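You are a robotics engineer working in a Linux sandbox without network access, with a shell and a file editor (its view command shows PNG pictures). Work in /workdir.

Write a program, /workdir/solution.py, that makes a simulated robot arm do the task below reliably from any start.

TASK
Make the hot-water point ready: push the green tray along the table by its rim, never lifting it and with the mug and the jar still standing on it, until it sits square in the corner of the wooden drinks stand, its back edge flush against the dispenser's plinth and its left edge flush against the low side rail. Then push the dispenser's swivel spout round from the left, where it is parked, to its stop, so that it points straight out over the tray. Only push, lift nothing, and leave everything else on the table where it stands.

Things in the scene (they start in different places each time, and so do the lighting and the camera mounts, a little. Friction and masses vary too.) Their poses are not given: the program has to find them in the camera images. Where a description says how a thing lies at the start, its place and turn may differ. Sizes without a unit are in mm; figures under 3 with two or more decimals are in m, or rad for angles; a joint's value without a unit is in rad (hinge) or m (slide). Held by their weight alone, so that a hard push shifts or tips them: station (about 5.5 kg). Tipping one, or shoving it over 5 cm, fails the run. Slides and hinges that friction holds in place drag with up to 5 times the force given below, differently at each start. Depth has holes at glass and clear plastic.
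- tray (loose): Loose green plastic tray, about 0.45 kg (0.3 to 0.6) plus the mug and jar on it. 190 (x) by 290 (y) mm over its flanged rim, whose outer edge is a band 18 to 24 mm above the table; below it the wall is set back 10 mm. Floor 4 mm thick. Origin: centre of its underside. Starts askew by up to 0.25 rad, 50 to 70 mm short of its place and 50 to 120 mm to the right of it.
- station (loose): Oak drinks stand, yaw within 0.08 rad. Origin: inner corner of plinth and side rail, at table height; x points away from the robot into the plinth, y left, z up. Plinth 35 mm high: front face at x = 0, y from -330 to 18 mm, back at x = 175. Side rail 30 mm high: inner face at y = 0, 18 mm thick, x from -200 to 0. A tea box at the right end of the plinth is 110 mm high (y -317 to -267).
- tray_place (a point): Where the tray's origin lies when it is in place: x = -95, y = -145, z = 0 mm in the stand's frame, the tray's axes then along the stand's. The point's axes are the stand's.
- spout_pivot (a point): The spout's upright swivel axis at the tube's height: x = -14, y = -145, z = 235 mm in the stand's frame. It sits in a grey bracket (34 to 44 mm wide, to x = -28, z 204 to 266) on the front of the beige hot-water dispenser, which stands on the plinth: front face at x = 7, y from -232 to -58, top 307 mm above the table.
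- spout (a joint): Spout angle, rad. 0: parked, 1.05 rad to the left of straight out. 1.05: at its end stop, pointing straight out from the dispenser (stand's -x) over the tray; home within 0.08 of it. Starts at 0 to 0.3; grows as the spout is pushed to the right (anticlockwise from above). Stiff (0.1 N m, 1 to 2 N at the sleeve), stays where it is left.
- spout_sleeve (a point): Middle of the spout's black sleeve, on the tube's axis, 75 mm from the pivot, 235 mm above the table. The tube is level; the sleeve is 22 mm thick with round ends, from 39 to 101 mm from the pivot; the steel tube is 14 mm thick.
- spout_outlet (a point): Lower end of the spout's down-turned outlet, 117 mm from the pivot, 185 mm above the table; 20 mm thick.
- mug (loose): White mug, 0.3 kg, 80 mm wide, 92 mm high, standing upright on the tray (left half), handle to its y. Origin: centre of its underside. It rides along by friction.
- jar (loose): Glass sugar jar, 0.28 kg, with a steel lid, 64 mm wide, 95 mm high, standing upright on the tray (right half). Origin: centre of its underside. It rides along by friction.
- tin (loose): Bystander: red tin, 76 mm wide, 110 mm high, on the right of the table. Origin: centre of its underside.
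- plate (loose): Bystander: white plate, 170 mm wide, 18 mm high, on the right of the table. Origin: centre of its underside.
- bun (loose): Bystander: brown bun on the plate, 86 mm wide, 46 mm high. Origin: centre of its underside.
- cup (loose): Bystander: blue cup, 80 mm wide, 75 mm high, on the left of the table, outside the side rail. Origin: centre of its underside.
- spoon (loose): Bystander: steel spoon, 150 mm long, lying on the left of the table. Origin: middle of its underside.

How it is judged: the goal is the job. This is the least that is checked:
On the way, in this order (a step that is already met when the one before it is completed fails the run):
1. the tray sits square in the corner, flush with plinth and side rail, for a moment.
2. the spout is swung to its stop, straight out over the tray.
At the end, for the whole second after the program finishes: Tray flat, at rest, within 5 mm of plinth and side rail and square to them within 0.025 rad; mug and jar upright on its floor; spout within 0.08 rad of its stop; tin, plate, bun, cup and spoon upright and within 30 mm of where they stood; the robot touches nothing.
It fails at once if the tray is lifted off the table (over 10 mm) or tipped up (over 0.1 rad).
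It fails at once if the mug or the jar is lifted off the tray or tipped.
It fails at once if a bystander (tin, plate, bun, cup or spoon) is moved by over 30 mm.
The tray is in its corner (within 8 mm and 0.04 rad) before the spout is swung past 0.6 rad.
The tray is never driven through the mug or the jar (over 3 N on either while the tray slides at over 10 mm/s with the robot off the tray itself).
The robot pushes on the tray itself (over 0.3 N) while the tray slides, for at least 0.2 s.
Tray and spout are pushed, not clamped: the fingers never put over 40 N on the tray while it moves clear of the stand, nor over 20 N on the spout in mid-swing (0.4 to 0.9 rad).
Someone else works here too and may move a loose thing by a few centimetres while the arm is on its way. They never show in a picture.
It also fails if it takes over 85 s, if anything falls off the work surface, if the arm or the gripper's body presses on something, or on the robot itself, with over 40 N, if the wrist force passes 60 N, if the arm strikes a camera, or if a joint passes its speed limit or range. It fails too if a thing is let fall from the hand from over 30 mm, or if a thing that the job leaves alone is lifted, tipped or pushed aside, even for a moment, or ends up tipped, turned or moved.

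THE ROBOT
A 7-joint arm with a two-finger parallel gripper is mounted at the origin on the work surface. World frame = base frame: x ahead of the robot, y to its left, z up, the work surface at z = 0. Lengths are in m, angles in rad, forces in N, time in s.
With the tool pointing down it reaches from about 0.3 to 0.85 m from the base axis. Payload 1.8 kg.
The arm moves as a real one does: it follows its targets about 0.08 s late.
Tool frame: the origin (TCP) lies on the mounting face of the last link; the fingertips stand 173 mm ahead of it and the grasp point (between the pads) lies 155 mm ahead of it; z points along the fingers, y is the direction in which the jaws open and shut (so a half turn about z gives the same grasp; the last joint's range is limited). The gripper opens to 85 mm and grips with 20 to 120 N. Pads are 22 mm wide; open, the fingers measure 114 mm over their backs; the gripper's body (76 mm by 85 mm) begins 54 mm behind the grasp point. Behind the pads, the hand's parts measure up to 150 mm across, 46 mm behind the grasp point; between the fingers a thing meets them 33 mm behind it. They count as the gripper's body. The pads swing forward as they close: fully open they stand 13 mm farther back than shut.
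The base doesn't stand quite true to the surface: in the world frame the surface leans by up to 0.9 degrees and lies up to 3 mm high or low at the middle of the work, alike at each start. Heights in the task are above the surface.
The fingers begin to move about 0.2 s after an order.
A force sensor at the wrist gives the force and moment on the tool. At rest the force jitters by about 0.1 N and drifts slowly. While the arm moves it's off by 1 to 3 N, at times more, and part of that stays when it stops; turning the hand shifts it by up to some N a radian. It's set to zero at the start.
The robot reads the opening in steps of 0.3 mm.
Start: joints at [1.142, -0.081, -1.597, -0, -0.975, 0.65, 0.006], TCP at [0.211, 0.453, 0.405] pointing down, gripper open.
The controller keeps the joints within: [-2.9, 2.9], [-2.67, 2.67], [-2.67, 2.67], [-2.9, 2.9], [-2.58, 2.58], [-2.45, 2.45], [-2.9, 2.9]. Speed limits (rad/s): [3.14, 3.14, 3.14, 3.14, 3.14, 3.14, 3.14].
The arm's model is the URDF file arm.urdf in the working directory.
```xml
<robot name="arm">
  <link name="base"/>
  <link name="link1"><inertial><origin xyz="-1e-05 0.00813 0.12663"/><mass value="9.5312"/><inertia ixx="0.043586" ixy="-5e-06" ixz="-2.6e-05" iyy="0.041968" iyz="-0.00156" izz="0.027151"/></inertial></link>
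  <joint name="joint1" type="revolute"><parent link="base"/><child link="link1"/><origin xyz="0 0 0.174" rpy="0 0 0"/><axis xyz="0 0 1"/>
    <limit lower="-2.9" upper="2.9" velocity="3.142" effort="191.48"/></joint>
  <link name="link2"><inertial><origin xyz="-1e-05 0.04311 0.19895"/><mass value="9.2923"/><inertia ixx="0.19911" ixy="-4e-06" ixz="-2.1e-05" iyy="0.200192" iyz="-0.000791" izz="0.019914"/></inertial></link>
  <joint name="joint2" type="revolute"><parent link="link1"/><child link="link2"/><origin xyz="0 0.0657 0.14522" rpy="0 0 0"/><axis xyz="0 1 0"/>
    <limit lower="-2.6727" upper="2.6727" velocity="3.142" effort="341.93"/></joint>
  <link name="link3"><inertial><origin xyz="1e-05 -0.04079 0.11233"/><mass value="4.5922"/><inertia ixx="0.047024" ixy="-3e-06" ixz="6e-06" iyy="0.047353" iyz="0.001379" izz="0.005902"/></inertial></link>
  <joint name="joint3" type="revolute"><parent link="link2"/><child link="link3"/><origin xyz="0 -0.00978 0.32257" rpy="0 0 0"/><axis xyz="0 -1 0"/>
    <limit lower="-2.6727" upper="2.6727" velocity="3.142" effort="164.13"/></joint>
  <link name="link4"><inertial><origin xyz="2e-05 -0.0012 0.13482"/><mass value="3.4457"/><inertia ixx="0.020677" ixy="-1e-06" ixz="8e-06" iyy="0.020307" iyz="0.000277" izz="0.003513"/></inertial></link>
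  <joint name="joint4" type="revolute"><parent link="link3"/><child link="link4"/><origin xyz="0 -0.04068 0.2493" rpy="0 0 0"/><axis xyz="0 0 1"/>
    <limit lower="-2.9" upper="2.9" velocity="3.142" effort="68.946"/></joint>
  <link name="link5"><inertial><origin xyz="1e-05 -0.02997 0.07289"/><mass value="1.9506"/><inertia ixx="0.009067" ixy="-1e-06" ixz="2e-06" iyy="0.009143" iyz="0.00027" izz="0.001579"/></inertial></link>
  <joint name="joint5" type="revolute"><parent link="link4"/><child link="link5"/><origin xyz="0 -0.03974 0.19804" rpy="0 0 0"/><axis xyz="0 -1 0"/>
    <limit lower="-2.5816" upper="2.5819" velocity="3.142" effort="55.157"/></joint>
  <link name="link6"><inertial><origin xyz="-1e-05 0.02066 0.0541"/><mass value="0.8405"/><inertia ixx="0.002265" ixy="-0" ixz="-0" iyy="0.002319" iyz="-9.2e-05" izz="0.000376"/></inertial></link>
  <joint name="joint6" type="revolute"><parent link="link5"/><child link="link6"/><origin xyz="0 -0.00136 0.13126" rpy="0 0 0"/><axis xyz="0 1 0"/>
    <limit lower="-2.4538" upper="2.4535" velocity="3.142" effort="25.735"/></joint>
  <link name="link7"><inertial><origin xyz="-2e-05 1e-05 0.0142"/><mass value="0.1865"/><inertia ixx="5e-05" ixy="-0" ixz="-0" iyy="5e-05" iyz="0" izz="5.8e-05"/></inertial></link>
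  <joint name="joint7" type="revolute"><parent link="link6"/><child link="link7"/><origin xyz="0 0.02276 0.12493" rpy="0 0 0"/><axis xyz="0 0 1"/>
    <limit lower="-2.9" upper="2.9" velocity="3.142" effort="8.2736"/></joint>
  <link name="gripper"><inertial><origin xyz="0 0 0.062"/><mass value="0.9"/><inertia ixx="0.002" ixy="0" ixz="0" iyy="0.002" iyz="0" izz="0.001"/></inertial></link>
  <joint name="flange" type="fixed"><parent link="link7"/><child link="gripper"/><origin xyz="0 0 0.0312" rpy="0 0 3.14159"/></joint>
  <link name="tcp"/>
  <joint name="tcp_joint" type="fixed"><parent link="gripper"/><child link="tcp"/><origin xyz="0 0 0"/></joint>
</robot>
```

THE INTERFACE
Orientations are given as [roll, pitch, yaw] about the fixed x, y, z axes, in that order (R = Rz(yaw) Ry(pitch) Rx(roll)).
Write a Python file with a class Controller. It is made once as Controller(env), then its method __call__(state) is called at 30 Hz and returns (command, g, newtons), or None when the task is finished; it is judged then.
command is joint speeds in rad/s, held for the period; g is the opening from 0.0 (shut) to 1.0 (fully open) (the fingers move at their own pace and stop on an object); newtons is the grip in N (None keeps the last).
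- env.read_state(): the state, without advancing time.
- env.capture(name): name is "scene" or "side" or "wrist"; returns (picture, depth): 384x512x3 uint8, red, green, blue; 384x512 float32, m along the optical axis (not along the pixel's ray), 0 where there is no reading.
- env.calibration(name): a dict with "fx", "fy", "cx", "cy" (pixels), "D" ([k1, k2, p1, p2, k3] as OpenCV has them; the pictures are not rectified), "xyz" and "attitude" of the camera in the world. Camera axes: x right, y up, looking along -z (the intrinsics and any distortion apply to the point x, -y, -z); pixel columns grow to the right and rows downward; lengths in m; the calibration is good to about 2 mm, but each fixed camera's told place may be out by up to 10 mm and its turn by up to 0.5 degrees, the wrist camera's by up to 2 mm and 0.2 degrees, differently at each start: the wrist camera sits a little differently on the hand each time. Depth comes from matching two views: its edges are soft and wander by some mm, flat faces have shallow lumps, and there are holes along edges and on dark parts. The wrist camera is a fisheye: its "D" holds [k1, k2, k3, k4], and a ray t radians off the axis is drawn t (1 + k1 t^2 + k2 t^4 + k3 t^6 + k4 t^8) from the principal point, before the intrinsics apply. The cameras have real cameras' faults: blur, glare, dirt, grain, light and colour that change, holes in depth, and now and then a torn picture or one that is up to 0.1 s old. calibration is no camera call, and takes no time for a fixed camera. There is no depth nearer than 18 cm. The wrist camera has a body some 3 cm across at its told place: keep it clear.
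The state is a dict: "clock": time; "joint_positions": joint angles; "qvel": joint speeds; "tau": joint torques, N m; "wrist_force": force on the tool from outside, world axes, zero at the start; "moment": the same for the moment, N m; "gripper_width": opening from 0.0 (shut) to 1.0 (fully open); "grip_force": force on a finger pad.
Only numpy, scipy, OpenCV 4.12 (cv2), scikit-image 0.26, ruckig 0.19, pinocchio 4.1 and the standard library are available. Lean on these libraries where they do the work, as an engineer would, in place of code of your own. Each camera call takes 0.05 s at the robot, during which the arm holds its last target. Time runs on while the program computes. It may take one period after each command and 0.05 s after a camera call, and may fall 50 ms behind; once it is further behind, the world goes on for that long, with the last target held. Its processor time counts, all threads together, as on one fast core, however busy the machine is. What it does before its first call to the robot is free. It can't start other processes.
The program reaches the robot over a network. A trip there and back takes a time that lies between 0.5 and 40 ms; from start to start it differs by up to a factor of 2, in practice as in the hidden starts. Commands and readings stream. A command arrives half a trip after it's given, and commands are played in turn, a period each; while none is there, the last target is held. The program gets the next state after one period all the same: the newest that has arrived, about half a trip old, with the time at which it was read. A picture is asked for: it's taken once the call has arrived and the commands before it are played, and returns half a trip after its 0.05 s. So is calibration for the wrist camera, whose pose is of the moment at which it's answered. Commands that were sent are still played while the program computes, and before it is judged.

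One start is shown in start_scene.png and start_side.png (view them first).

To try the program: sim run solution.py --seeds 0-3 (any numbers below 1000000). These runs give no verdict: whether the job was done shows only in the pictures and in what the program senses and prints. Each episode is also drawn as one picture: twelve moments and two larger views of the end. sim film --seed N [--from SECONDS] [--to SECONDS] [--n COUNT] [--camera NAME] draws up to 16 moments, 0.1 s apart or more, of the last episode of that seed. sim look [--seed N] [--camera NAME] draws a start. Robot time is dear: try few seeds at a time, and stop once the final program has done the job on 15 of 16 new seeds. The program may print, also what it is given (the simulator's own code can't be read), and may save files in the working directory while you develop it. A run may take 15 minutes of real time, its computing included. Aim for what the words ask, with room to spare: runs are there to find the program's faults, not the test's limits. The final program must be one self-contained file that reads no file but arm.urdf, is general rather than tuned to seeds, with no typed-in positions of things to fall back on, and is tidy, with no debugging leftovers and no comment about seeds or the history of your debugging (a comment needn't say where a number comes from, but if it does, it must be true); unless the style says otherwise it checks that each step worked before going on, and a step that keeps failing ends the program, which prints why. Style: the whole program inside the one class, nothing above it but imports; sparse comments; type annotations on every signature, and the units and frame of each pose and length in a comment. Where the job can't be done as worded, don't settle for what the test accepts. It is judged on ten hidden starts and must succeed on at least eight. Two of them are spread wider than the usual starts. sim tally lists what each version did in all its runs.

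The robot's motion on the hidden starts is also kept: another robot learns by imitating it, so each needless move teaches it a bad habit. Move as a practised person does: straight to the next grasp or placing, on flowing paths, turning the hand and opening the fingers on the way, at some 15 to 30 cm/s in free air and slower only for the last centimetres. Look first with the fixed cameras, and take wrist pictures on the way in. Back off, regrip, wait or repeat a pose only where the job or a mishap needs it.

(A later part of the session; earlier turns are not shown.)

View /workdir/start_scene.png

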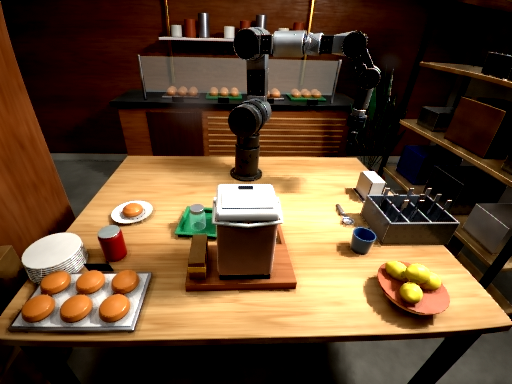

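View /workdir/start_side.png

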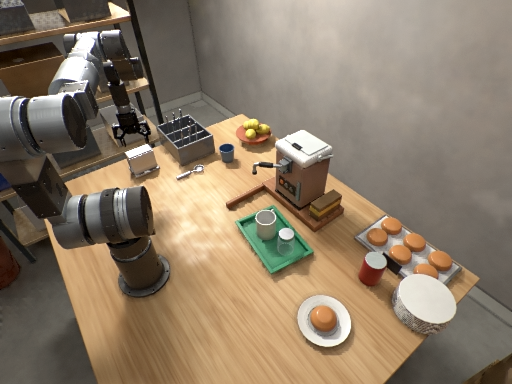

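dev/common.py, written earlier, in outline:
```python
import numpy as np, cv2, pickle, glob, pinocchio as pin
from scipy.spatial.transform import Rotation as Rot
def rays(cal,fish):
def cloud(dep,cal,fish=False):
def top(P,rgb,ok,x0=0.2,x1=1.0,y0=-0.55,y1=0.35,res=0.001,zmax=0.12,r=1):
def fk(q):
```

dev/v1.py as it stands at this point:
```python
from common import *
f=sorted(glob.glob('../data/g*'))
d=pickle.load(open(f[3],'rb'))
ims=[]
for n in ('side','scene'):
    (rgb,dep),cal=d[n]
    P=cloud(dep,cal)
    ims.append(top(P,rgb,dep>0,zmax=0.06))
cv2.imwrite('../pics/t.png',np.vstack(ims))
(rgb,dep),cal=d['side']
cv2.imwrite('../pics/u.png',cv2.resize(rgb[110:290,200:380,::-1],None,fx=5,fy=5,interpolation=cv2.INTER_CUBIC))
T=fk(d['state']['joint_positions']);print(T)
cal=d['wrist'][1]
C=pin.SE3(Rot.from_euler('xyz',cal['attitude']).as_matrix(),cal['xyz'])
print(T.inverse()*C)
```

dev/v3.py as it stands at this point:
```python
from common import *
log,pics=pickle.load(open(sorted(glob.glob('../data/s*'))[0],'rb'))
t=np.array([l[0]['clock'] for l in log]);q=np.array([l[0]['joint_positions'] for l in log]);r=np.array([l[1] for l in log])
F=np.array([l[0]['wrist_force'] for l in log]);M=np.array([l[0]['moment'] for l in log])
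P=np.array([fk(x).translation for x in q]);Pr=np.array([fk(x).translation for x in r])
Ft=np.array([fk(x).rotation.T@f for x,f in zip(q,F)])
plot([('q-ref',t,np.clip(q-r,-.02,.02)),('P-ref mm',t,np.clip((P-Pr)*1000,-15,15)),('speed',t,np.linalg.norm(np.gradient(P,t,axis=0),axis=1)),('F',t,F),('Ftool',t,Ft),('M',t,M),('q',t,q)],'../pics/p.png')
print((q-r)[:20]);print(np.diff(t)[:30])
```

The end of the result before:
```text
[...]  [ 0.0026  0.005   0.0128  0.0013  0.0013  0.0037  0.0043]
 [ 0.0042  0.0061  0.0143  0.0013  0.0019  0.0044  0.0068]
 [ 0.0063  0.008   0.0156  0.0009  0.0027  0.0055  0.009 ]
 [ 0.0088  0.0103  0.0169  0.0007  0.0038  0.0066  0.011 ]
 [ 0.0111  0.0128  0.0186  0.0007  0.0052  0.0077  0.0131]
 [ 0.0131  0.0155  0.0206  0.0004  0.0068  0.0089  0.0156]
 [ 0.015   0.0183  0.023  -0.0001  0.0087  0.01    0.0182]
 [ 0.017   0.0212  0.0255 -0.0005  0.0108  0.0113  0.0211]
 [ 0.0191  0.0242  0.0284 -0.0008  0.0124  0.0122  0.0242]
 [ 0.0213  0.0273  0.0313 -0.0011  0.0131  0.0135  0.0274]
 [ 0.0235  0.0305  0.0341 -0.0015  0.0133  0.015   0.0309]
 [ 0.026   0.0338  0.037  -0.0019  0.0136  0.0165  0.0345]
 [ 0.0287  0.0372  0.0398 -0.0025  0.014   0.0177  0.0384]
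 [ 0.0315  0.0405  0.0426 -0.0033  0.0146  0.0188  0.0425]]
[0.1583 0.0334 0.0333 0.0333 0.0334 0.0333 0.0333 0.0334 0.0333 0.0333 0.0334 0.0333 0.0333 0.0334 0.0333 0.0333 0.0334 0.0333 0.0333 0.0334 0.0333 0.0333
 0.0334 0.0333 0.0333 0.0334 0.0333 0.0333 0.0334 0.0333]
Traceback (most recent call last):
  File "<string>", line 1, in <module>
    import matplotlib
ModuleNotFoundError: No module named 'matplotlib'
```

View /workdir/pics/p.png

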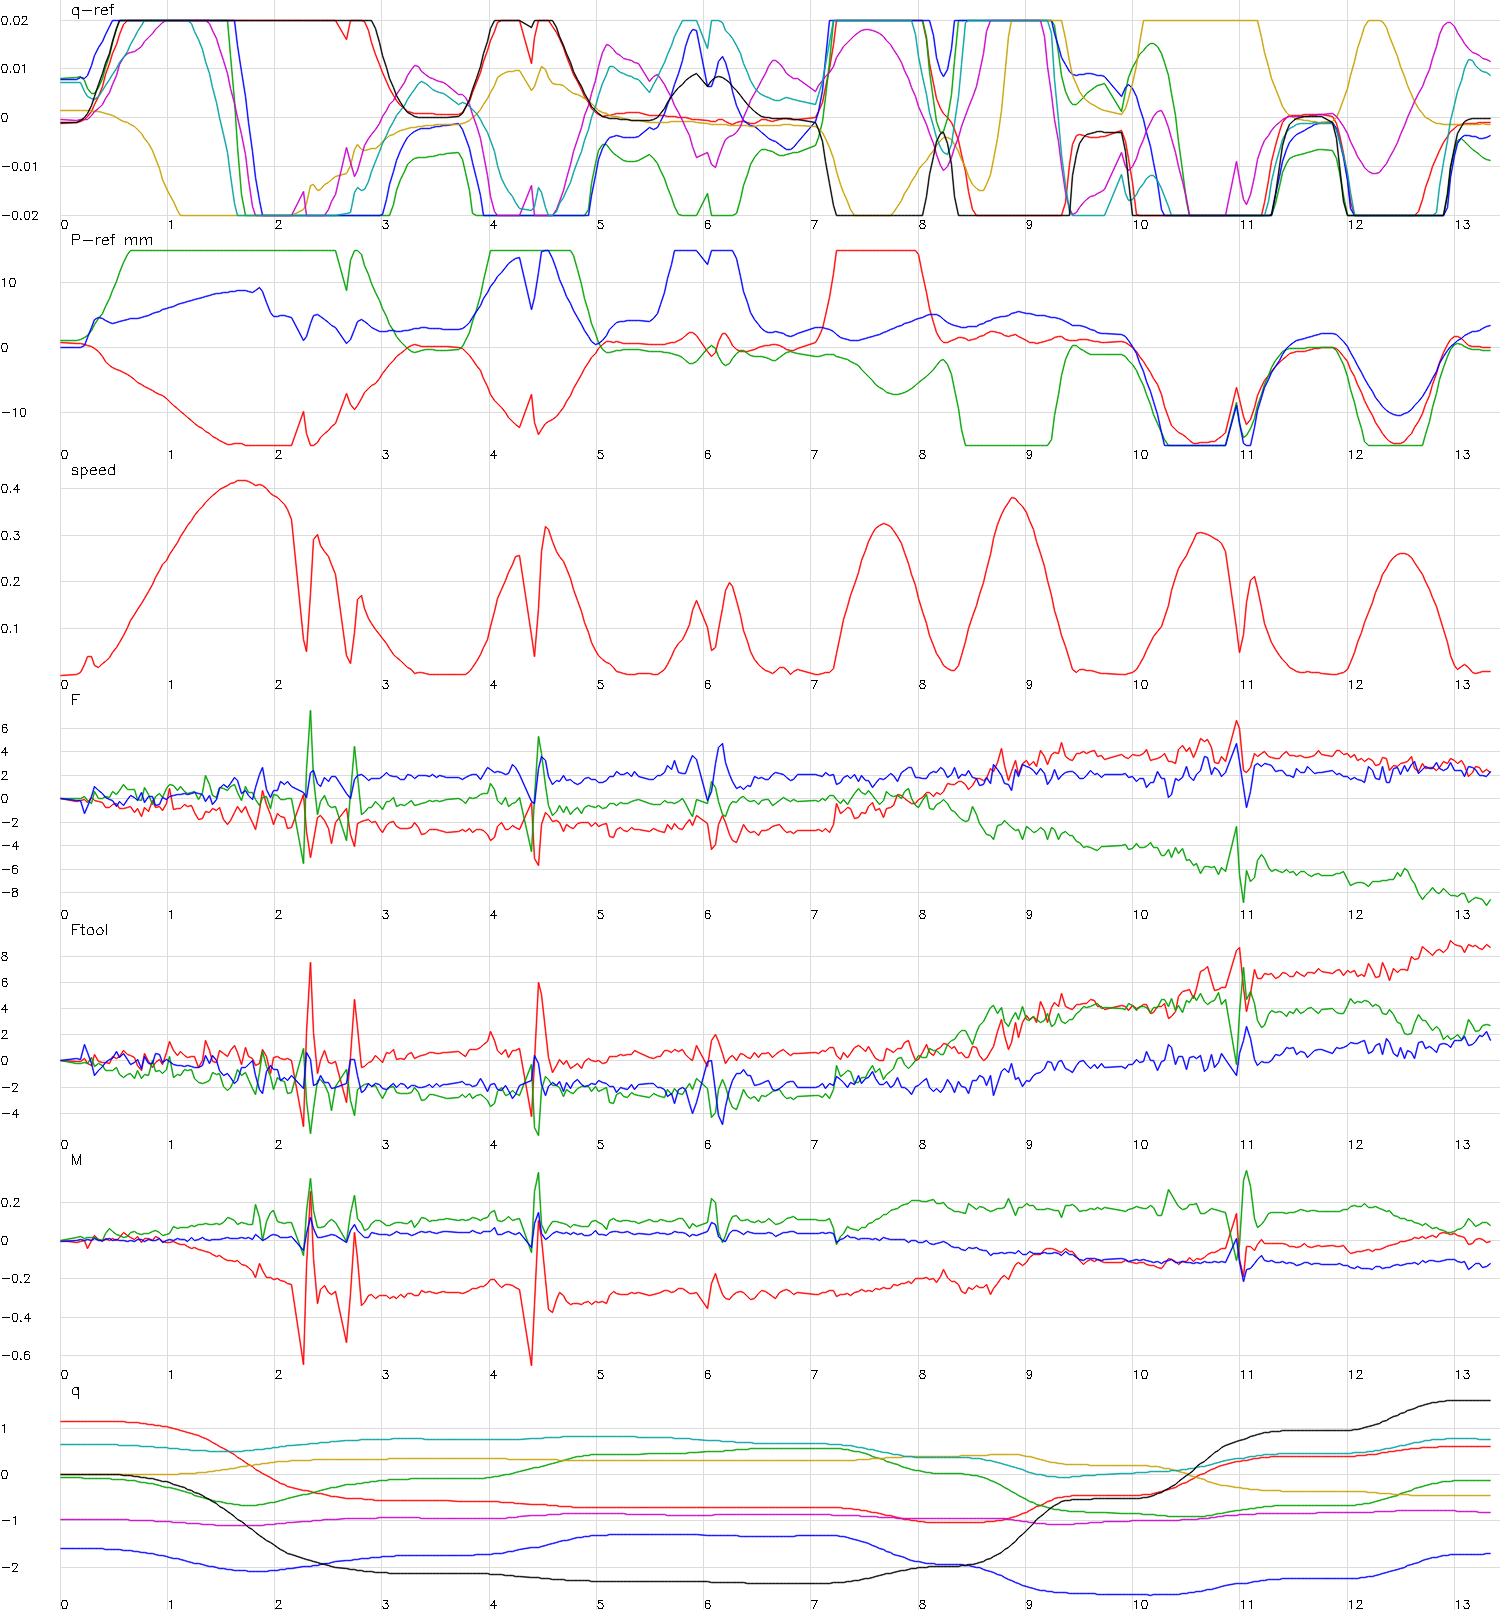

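```bash
cd /workdir/dev; cat > per.py <<'E'
from common import *
from scipy.optimize import least_squares
import time
TRAY=np.array([[0,0,.095,.145,.024],[0,0,.095,.145,.018],[0,0,.085,.135,0.]])
STAND=np.array([[.0875,-.156,.0875,.174,.035],[.0875,-.156,.0875,.174,.016],[-.1,.009,.1,.009,.03],[-.1,.009,.1,.009,.016]])
def local(p,pose):
    c,s=np.cos(pose[2]),np.sin(pose[2]);return (p-pose[:2])@np.array([[c,-s],[s,c]])
def fit_table(P):
    p=P[::4,::4].reshape(-1,3);p=p[(np.abs(p[:,2])<0.04)&(np.hypot(p[:,0],p[:,1])<0.9)]
    A=np.c_[p[:,:2],np.ones(len(p))];pl=np.array([0,0,np.median(p[:,2])])
    for band in (0.012,0.006,0.004,0.003):
        k=np.abs(A@pl-p[:,2])<band;pl=np.linalg.lstsq(A[k],p[k,2],rcond=None)[0]
    return pl
def green(rgb):
    f=cv2.GaussianBlur(rgb,(3,3),0).astype(np.float32)
    g=(f[...,1]-np.maximum(f[...,0],f[...,2]-0*f[...,1]))
    s=(f[...,1]-f[...,0])/(f[...,1]+f[...,0]+20)
    return (s>0.05)&(f[...,1]>f[...,2])
def border(a,b):
    k=cv2.getStructuringElement(cv2.MORPH_CROSS,(3,3))
    return (a&(cv2.dilate(b.astype(np.uint8),k)>0))|(b&(cv2.dilate(a.astype(np.uint8),k)>0))
def fit(eye,dirs,plane,slabs,guess,reach,turn):
    n=np.array([-plane[0],-plane[1],1]);dirs=dirs[dirs@n<-0.2]
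    hits=eye[:2]+((slabs[:,4,None]+plane[2]-eye@n)/(dirs@n))[...,None]*dirs[:,:2]
    def dist(pose,h,shift=0):
        d=np.abs(local(h,pose)-slabs[:,None,:2]-shift)-slabs[:,None,2:4]
        return np.maximum(d[...,0],d[...,1]).min(-2)
    hits=hits[:,np.abs(dist(guess,hits))<reach+0.03]
    few=hits[:,::max(1,hits.shape[1]//150)]
    g=np.arange(-reach,reach+1e-6,0.008);sh=np.stack(np.meshgrid(g,g),-1).reshape(-1,1,1,2)
    best=(-1,None)
    for a in np.arange(-turn,turn+1e-6,0.06):
        p=guess+[0,0,a];sc=np.maximum(0,1-np.abs(dist(p,few,sh))/0.01).sum(-1);k=sc.argmax()
        if sc[k]>best[0]:
            c,s=np.cos(p[2]),np.sin(p[2]);best=(sc[k],p+np.r_[np.array([[c,-s],[s,c]])@sh[k,0,0],0])
    pose=best[1];hits=hits[:,np.abs(dist(pose,hits))<0.015];hits=hits[:,::max(1,hits.shape[1]//700)|1]
    for sc in (0.005,0.0025):
        pose=least_squares(dist,pose,args=(hits,),loss='arctan',f_scale=sc,x_scale=[1,1,6],max_nfev=12,xtol=1e-4,ftol=1e-4).x
    return pose,(np.abs(dist(pose,hits))<0.004).sum(),hits.shape[1]
def proj(P,cal,fish):
    R=Rot.from_euler('xyz',cal['attitude']).as_matrix();c=((P-cal['xyz'])@R)*[1,-1,-1]
    K=np.array([[cal['fx'],0,cal['cx']],[0,cal['fy'],cal['cy']],[0,0,1]])
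    f=cv2.fisheye.projectPoints if fish else cv2.projectPoints
    return f(c.reshape(-1,1,3),np.zeros(3),np.zeros(3),K,np.array(cal['D']))[0].reshape(-1,2)
def draw(im,cal,fish,plane,pose,slabs,col,S):
    for s in slabs:
        t=np.linspace(-1,1,20);o=np.ones(20)
        p=np.r_[np.c_[t,o],np.c_[o,-t],np.c_[-t,-o],np.c_[-o,t]]*s[2:4]+s[:2]
        c,n=np.cos(pose[2]),np.sin(pose[2]);p=p@np.array([[c,n],[-n,c]])+pose[:2]
        P=np.c_[p,p@plane[:2]+plane[2]+s[4]]
        cv2.polylines(im,[(((proj(P,cal,fish)+.5)*S-.5)*16).astype(np.int32)],True,col,1,cv2.LINE_AA,4)
def look(im,cal,fish,tray,stand):
    rgb,dep=im;dep=cv2.medianBlur(dep,3)
    D=rays(cal,fish)@Rot.from_euler('xyz',cal['attitude']).as_matrix().T;eye=cal['xyz']
    t0=time.process_time()
    P=D*dep[...,None]+eye;pl=fit_table(P);h=P[...,2]-P[...,:2]@pl[:2]-pl[2];ok=dep>0
    G=green(rgb)&(~ok|(np.abs(h-0.012)<0.03))
    if tray is None:
        n,lab,st,_=cv2.connectedComponentsWithStats((G&ok).astype(np.uint8));G=lab==1+st[1:,4].argmax()
        tray=np.r_[np.median(P[G][:,:2],0),0]
        top=P[ok&(np.abs(h-0.3)<0.015)&(np.linalg.norm(P[...,:2]-tray[:2]-[0.2,0],axis=-1)<0.25)]
        stand=np.array([np.percentile(top[:,0],3),np.median(top[:,1])+.145,0]);print('  init',tray,stand)
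    tray=fit(eye,D[border(G,~G)],pl,TRAY,tray,0.048,0.24)
    away=cv2.dilate(G.astype(np.uint8),np.ones((5,5)))==0
    E=border(ok&away&(h>0.016),ok&away&(h<=0.016))
    try: stand=fit(eye,D[E],pl,STAND,stand,0.048,0.06)
    except Exception as e: stand=(stand,0,0)
    dt=time.process_time()-t0
    S=2 if fish else 4
    v=rgb[...,::-1].copy();v[E]=(255,0,0);v[border(G,~G)]=(0,255,255)
    v=cv2.resize(v,None,fx=S,fy=S,interpolation=cv2.INTER_LINEAR)
    draw(v,cal,fish,pl,tray[0],TRAY[:1],(0,0,255),S);draw(v,cal,fish,pl,stand[0],STAND[::2],(0,0,255),S)
    if not fish: v=v[400:400+768,600:600+1024]
    return tray,stand,pl,dt,v
if __name__=='__main__':
    vs=[]
    for f in sorted(glob.glob('../data/g*')):
        d=pickle.load(open(f,'rb'));t,s,pl,dt,v=look(*d['side'],False,None,None);print(f,t,s,pl,round(dt,3),local(t[0][:2],s[0]));vs.append(v)
    cv2.imwrite('../pics/a.png',np.vstack([np.hstack(vs[:2]),np.hstack(vs[2:])]))
    for k,f in enumerate(sorted(glob.glob('../data/s*'))):
        log,pics=pickle.load(open(f,'rb'));T=S=None;vs=[]
        for p in pics:
            if p['tag']=='start' and p['name']=='wrist':continue
            t,s,pl,dt,v=look(p['im'],p['cal'],p['name']=='wrist',T,S)
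            if T is None:T,S=t[0],s[0]
            mv=(fk(p['e']['joint_positions']).translation-fk(p['a']['joint_positions']).translation)*1000
            print('%5s %6s'%(p['name'],p['tag']),t[0],t[1:],s[0],s[1:],'z %.1f'%(pl@np.r_[T[:2],1]*1000),pl[:2],round(dt,3),local(t[0][:2],s[0]),mv.round(1))
            if p['name']=='wrist' and p['tag'] in('over','low','up','spout'):vs.append(v)
        cv2.imwrite('../pics/b%d.png'%k,np.vstack([np.hstack(vs[:2]),np.hstack(vs[2:])]))
        q=np.array([l[0]['joint_positions'] for l in log]);F=np.array([l[0]['wrist_force'] for l in log])
        A=np.vstack([np.c_[fk(x).rotation,np.eye(3)] for x in q]);b=np.linalg.lstsq(A,F.ravel(),rcond=None)[0];print('bias',b,np.percentile(np.abs(A@b-F.ravel()),[50,90]))
E
OMP_NUM_THREADS=1 python per.py | sed 's/np.int64//g'
```

View /workdir/pics/a.png

View /workdir/pics/b1.png

```text
  init [ 0.5977 -0.144   0.    ] [0.702  0.1606 0.    ]
../data/g0_45913.pkl (array([ 0.5543, -0.2212,  0.1316]), (40), 53) (array([0.6903, 0.1876, 0.0211]), (242), 334) [ 0.0034 -0.0022 -0.005 ] 0.218 [-0.1445 -0.4058]
  init [ 0.486  -0.2219  0.    ] [0.6484 0.021  0.    ]
../data/g1_28351.pkl (array([ 0.4851, -0.1923, -0.1773]), (292), 384) (array([ 0.6514,  0.0504, -0.0575]), (273), 381) [0.0082 0.0093 0.0014] 0.176 [-0.1521 -0.2519]
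  init [ 0.5461 -0.0893  0.    ] [0.7322 0.136  0.    ]
../data/g2_25706.pkl (array([ 0.5708, -0.063 ,  0.0943]), (216), 276) (array([0.7123, 0.1538, 0.0766]), (224), 322) [-0.0024  0.0046 -0.0042] 0.184 [-0.1577 -0.2054]
  init [ 0.4973 -0.0807  0.    ] [0.6701 0.1273 0.    ]
../data/g3_25367.pkl (array([ 0.51  , -0.0555, -0.054 ]), (249), 332) (array([ 0.6724,  0.1539, -0.0745]), (235), 355) [-0.0064  0.0099  0.002 ] 0.18 [-0.1463 -0.2209]
  init [ 0.4963 -0.0807  0.    ] [0.6707 0.1254 0.    ]
 side  start [ 0.5099 -0.0554 -0.0551] ((244), 317) [ 0.6718  0.1546 -0.0696] ((224), 348) z -1.6 [-0.006  0.01 ] 0.188 [-0.1469 -0.2208] [-0.1  0.   0. ]
wrist moving [ 0.5215 -0.0701 -0.0523] ((1078), 1298) [ 0.6847  0.1414 -0.0735] ((1195), 1216) z 3.7 [0.0015 0.0171] 0.142 [-0.1472 -0.2229] [  8.4 -22.6  -2.9]
wrist moving [ 0.5194 -0.0667 -0.0546] ((430), 517) [ 0.6825  0.1457 -0.0724] ((1305), 1335) z 5.6 [0.0039 0.0131] 0.128 [-0.1473 -0.2236] [  5.4 -14.1  -1.9]
wrist   over [ 0.5159 -0.057  -0.059 ] ((517), 556) [ 0.6801  0.154  -0.0812] ((1019), 1026) z 6.6 [0.0049 0.0077] 0.129 [-0.1466 -0.2236] [ 0.  -0.1 -0.1]
wrist moving [ 0.5227 -0.0683 -0.0556] ((416), 557) [ 0.6882  0.14   -0.0842] ((615), 615) z 0.7 [0.0062 0.0081] 0.131 [-0.1474 -0.2215] [  7.8 -17.1  -7.9]
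wrist   high [ 0.5152 -0.056  -0.0528] ((859), 980) [ 0.6785  0.1536 -0.0732] ((419), 419) z 6.8 [0.0046 0.011 ] 0.125 [-0.1475 -0.221 ] [-0.2 -0.2 -0.3]
wrist moving [ 0.5123 -0.054  -0.0546] ((825), 902) [ 0.6764  0.1557 -0.0727] ((377), 377) z -2.6 [0.0003 0.0161] 0.129 [-0.1484 -0.2211] [ -1.4   1.2 -13.8]
wrist    low [ 0.515  -0.0561 -0.058 ] ((920), 1312) [ 0.6863  0.0575 -0.1578] ((21), 21) z 8.0 [0.0062 0.0143] 0.106 [-0.1513 -0.1391] [ 0.6 -0.2  0.7]
 side    low [ 0.5103 -0.0555 -0.054 ] ((245), 328) [ 0.6692  0.156  -0.0692] ((92), 147) z -1.8 [-0.0061  0.0095] 0.119 [-0.1439 -0.222 ] [ 0.1 -0.2  0.3]
wrist  front [ 0.5167 -0.0525 -0.059 ] ((1160), 1303) [ 0.618   0.1132 -0.1296] ((0), 0) z 8.2 [0.0188 0.0148] 0.097 [-0.079  -0.1775] [ 0.1  0.  -0.1]
 side  front [ 0.5101 -0.0555 -0.0521] ((249), 332) [ 0.6718  0.1543 -0.0703] ((244), 354) z -1.6 [-0.0059  0.0101] 0.138 [-0.1466 -0.2206] [0.  0.1 0. ]
wrist moving [ 0.5202 -0.0493 -0.0767] ((568), 630) [ 0.6882  0.1571 -0.1025] ((1320), 1322) z 14.8 [0.0059 0.0101] 0.142 [-0.146  -0.2225] [ 6.9 11.1 11.1]
wrist     up [ 0.5142 -0.0542 -0.0501] ((427), 477) [ 0.6779  0.1558 -0.0793] ((1275), 1296) z 4.1 [0.0004 0.0116] 0.139 [-0.1466 -0.2223] [0.1 0.1 0.1]
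wrist  spout [ 0.5153 -0.0533 -0.0538] ((1010), 1044) [ 0.6775  0.1567 -0.0763] ((999), 1054) z 3.4 [-0.0005  0.011 ] 0.145 [-0.1457 -0.2218] [-0.   0.  -0.1]
 side  spout [ 0.5102 -0.0554 -0.0532] ((240), 328) [ 0.6725  0.1531 -0.0738] ((249), 352) z -1.7 [-0.0058  0.0098] 0.131 [-0.1465 -0.2199] [ 0.   0.  -0.1]
bias [ 5.4732 -1.2978 -0.2316 -1.2497 -5.1785 -0.375 ] [0.3182 1.0379]
  init [ 0.5455 -0.0926  0.    ] [0.7314 0.1393 0.    ]
 side  start [ 0.5709 -0.0631  0.0922] ((217), 280) [0.7114 0.1545 0.0784] ((230), 320) z -5.9 [-0.0023  0.0047] 0.181 [-0.1572 -0.206 ] [-0.1  0.   0. ]
wrist moving [ 0.5756 -0.072   0.0959] ((990), 1256) [0.7167 0.1469 0.0779] ((1136), 1144) z 2.4 [0.0035 0.0174] 0.139 [-0.1577 -0.2073] [  9.9 -23.   -2.9]
wrist moving [ 0.5737 -0.0693  0.093 ] ((402), 504) [0.7158 0.1496 0.0724] ((1258), 1260) z 4.2 [0.0062 0.0135] 0.134 [-0.1576 -0.208 ] [  6.3 -14.4  -1.9]
wrist   over [ 0.5684 -0.0585  0.0937] ((453), 524) [0.7112 0.1593 0.0682] ((990), 991) z 5.6 [0.0071 0.008 ] 0.131 [-0.1573 -0.2075] [-0.  -0.  -0.1]
wrist moving [ 0.5754 -0.0716  0.0863] ((435), 524) [0.7184 0.1451 0.0659] ((529), 529) z -0.2 [0.0086 0.009 ] 0.126 [-0.157  -0.2069] [  7.1 -15.4  -7. ]
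wrist   high [ 0.5684 -0.0584  0.0935] ((998), 998) [0.7096 0.1593 0.0726] ((331), 331) z 5.7 [0.0062 0.0107] 0.129 [-0.1565 -0.2069] [-0.1 -0.1 -0.3]
wrist moving [ 0.5658 -0.0564  0.0937] ((996), 996) [0.711  0.1616 0.0605] ((289), 289) z -3.6 [0.0015 0.0156] 0.154 [-0.1581 -0.2089] [ -1.6   1.3 -13.7]
wrist    low [ 0.5685 -0.0585  0.0939] ((1048), 1048) [0.7137 0.0951 0.0792] ((103), 103) z 7.4 [0.008  0.0152] 0.134 [-0.1569 -0.1417] [ 0.4 -0.1  0.5]
 side    low [ 0.5709 -0.0637  0.0914] ((214), 270) [0.7152 0.1511 0.0624] ((70), 103) z -5.9 [-0.0021  0.0045] 0.13 [-0.1575 -0.2054] [0.1 0.  0.1]
wrist  front [ 0.57   -0.0534  0.095 ] ((1079), 1162) [0.6643 0.1057 0.0184] ((0), 0) z 7.7 [0.0196 0.0131] 0.087 [-0.0972 -0.1573] [ 0.   0.1 -0.1]
 side  front [ 0.5704 -0.0636  0.095 ] ((213), 271) [0.7126 0.1543 0.0792] ((239), 353) z -5.6 [-0.002   0.0049] 0.123 [-0.1589 -0.206 ] [ 0.   0.1 -0. ]
wrist moving [ 0.5765 -0.0486  0.0761] ((502), 607) [0.7238 0.1646 0.0438] ((1213), 1213) z 15.5 [0.0081 0.0088] 0.126 [-0.1565 -0.2065] [ 7.9 12.2 12.3]
wrist     up [ 0.5694 -0.0544  0.0965] ((414), 477) [0.7115 0.1624 0.0696] ((1197), 1224) z 2.7 [-0.0007  0.0103] 0.123 [-0.1568 -0.2064] [0.1 0.1 0.2]
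wrist  spout [ 0.5709 -0.0543  0.0953] ((1217), 1283) [0.712  0.163  0.0725] ((1023), 1064) z 2.0 [-0.0011  0.011 ] 0.132 [-0.1564 -0.2065] [-0.   0.1 -0.1]
 side  spout [ 0.5709 -0.0632  0.0925] ((210), 266) [0.7128 0.1546 0.079 ] ((236), 324) z -5.8 [-0.0022  0.0045] 0.133 [-0.1586 -0.206 ] [ 0.   0.  -0.2]
bias [-1.2921  3.1532 -3.6323 -2.2059  3.0041 -3.6958] [0.3334 1.0918]
```

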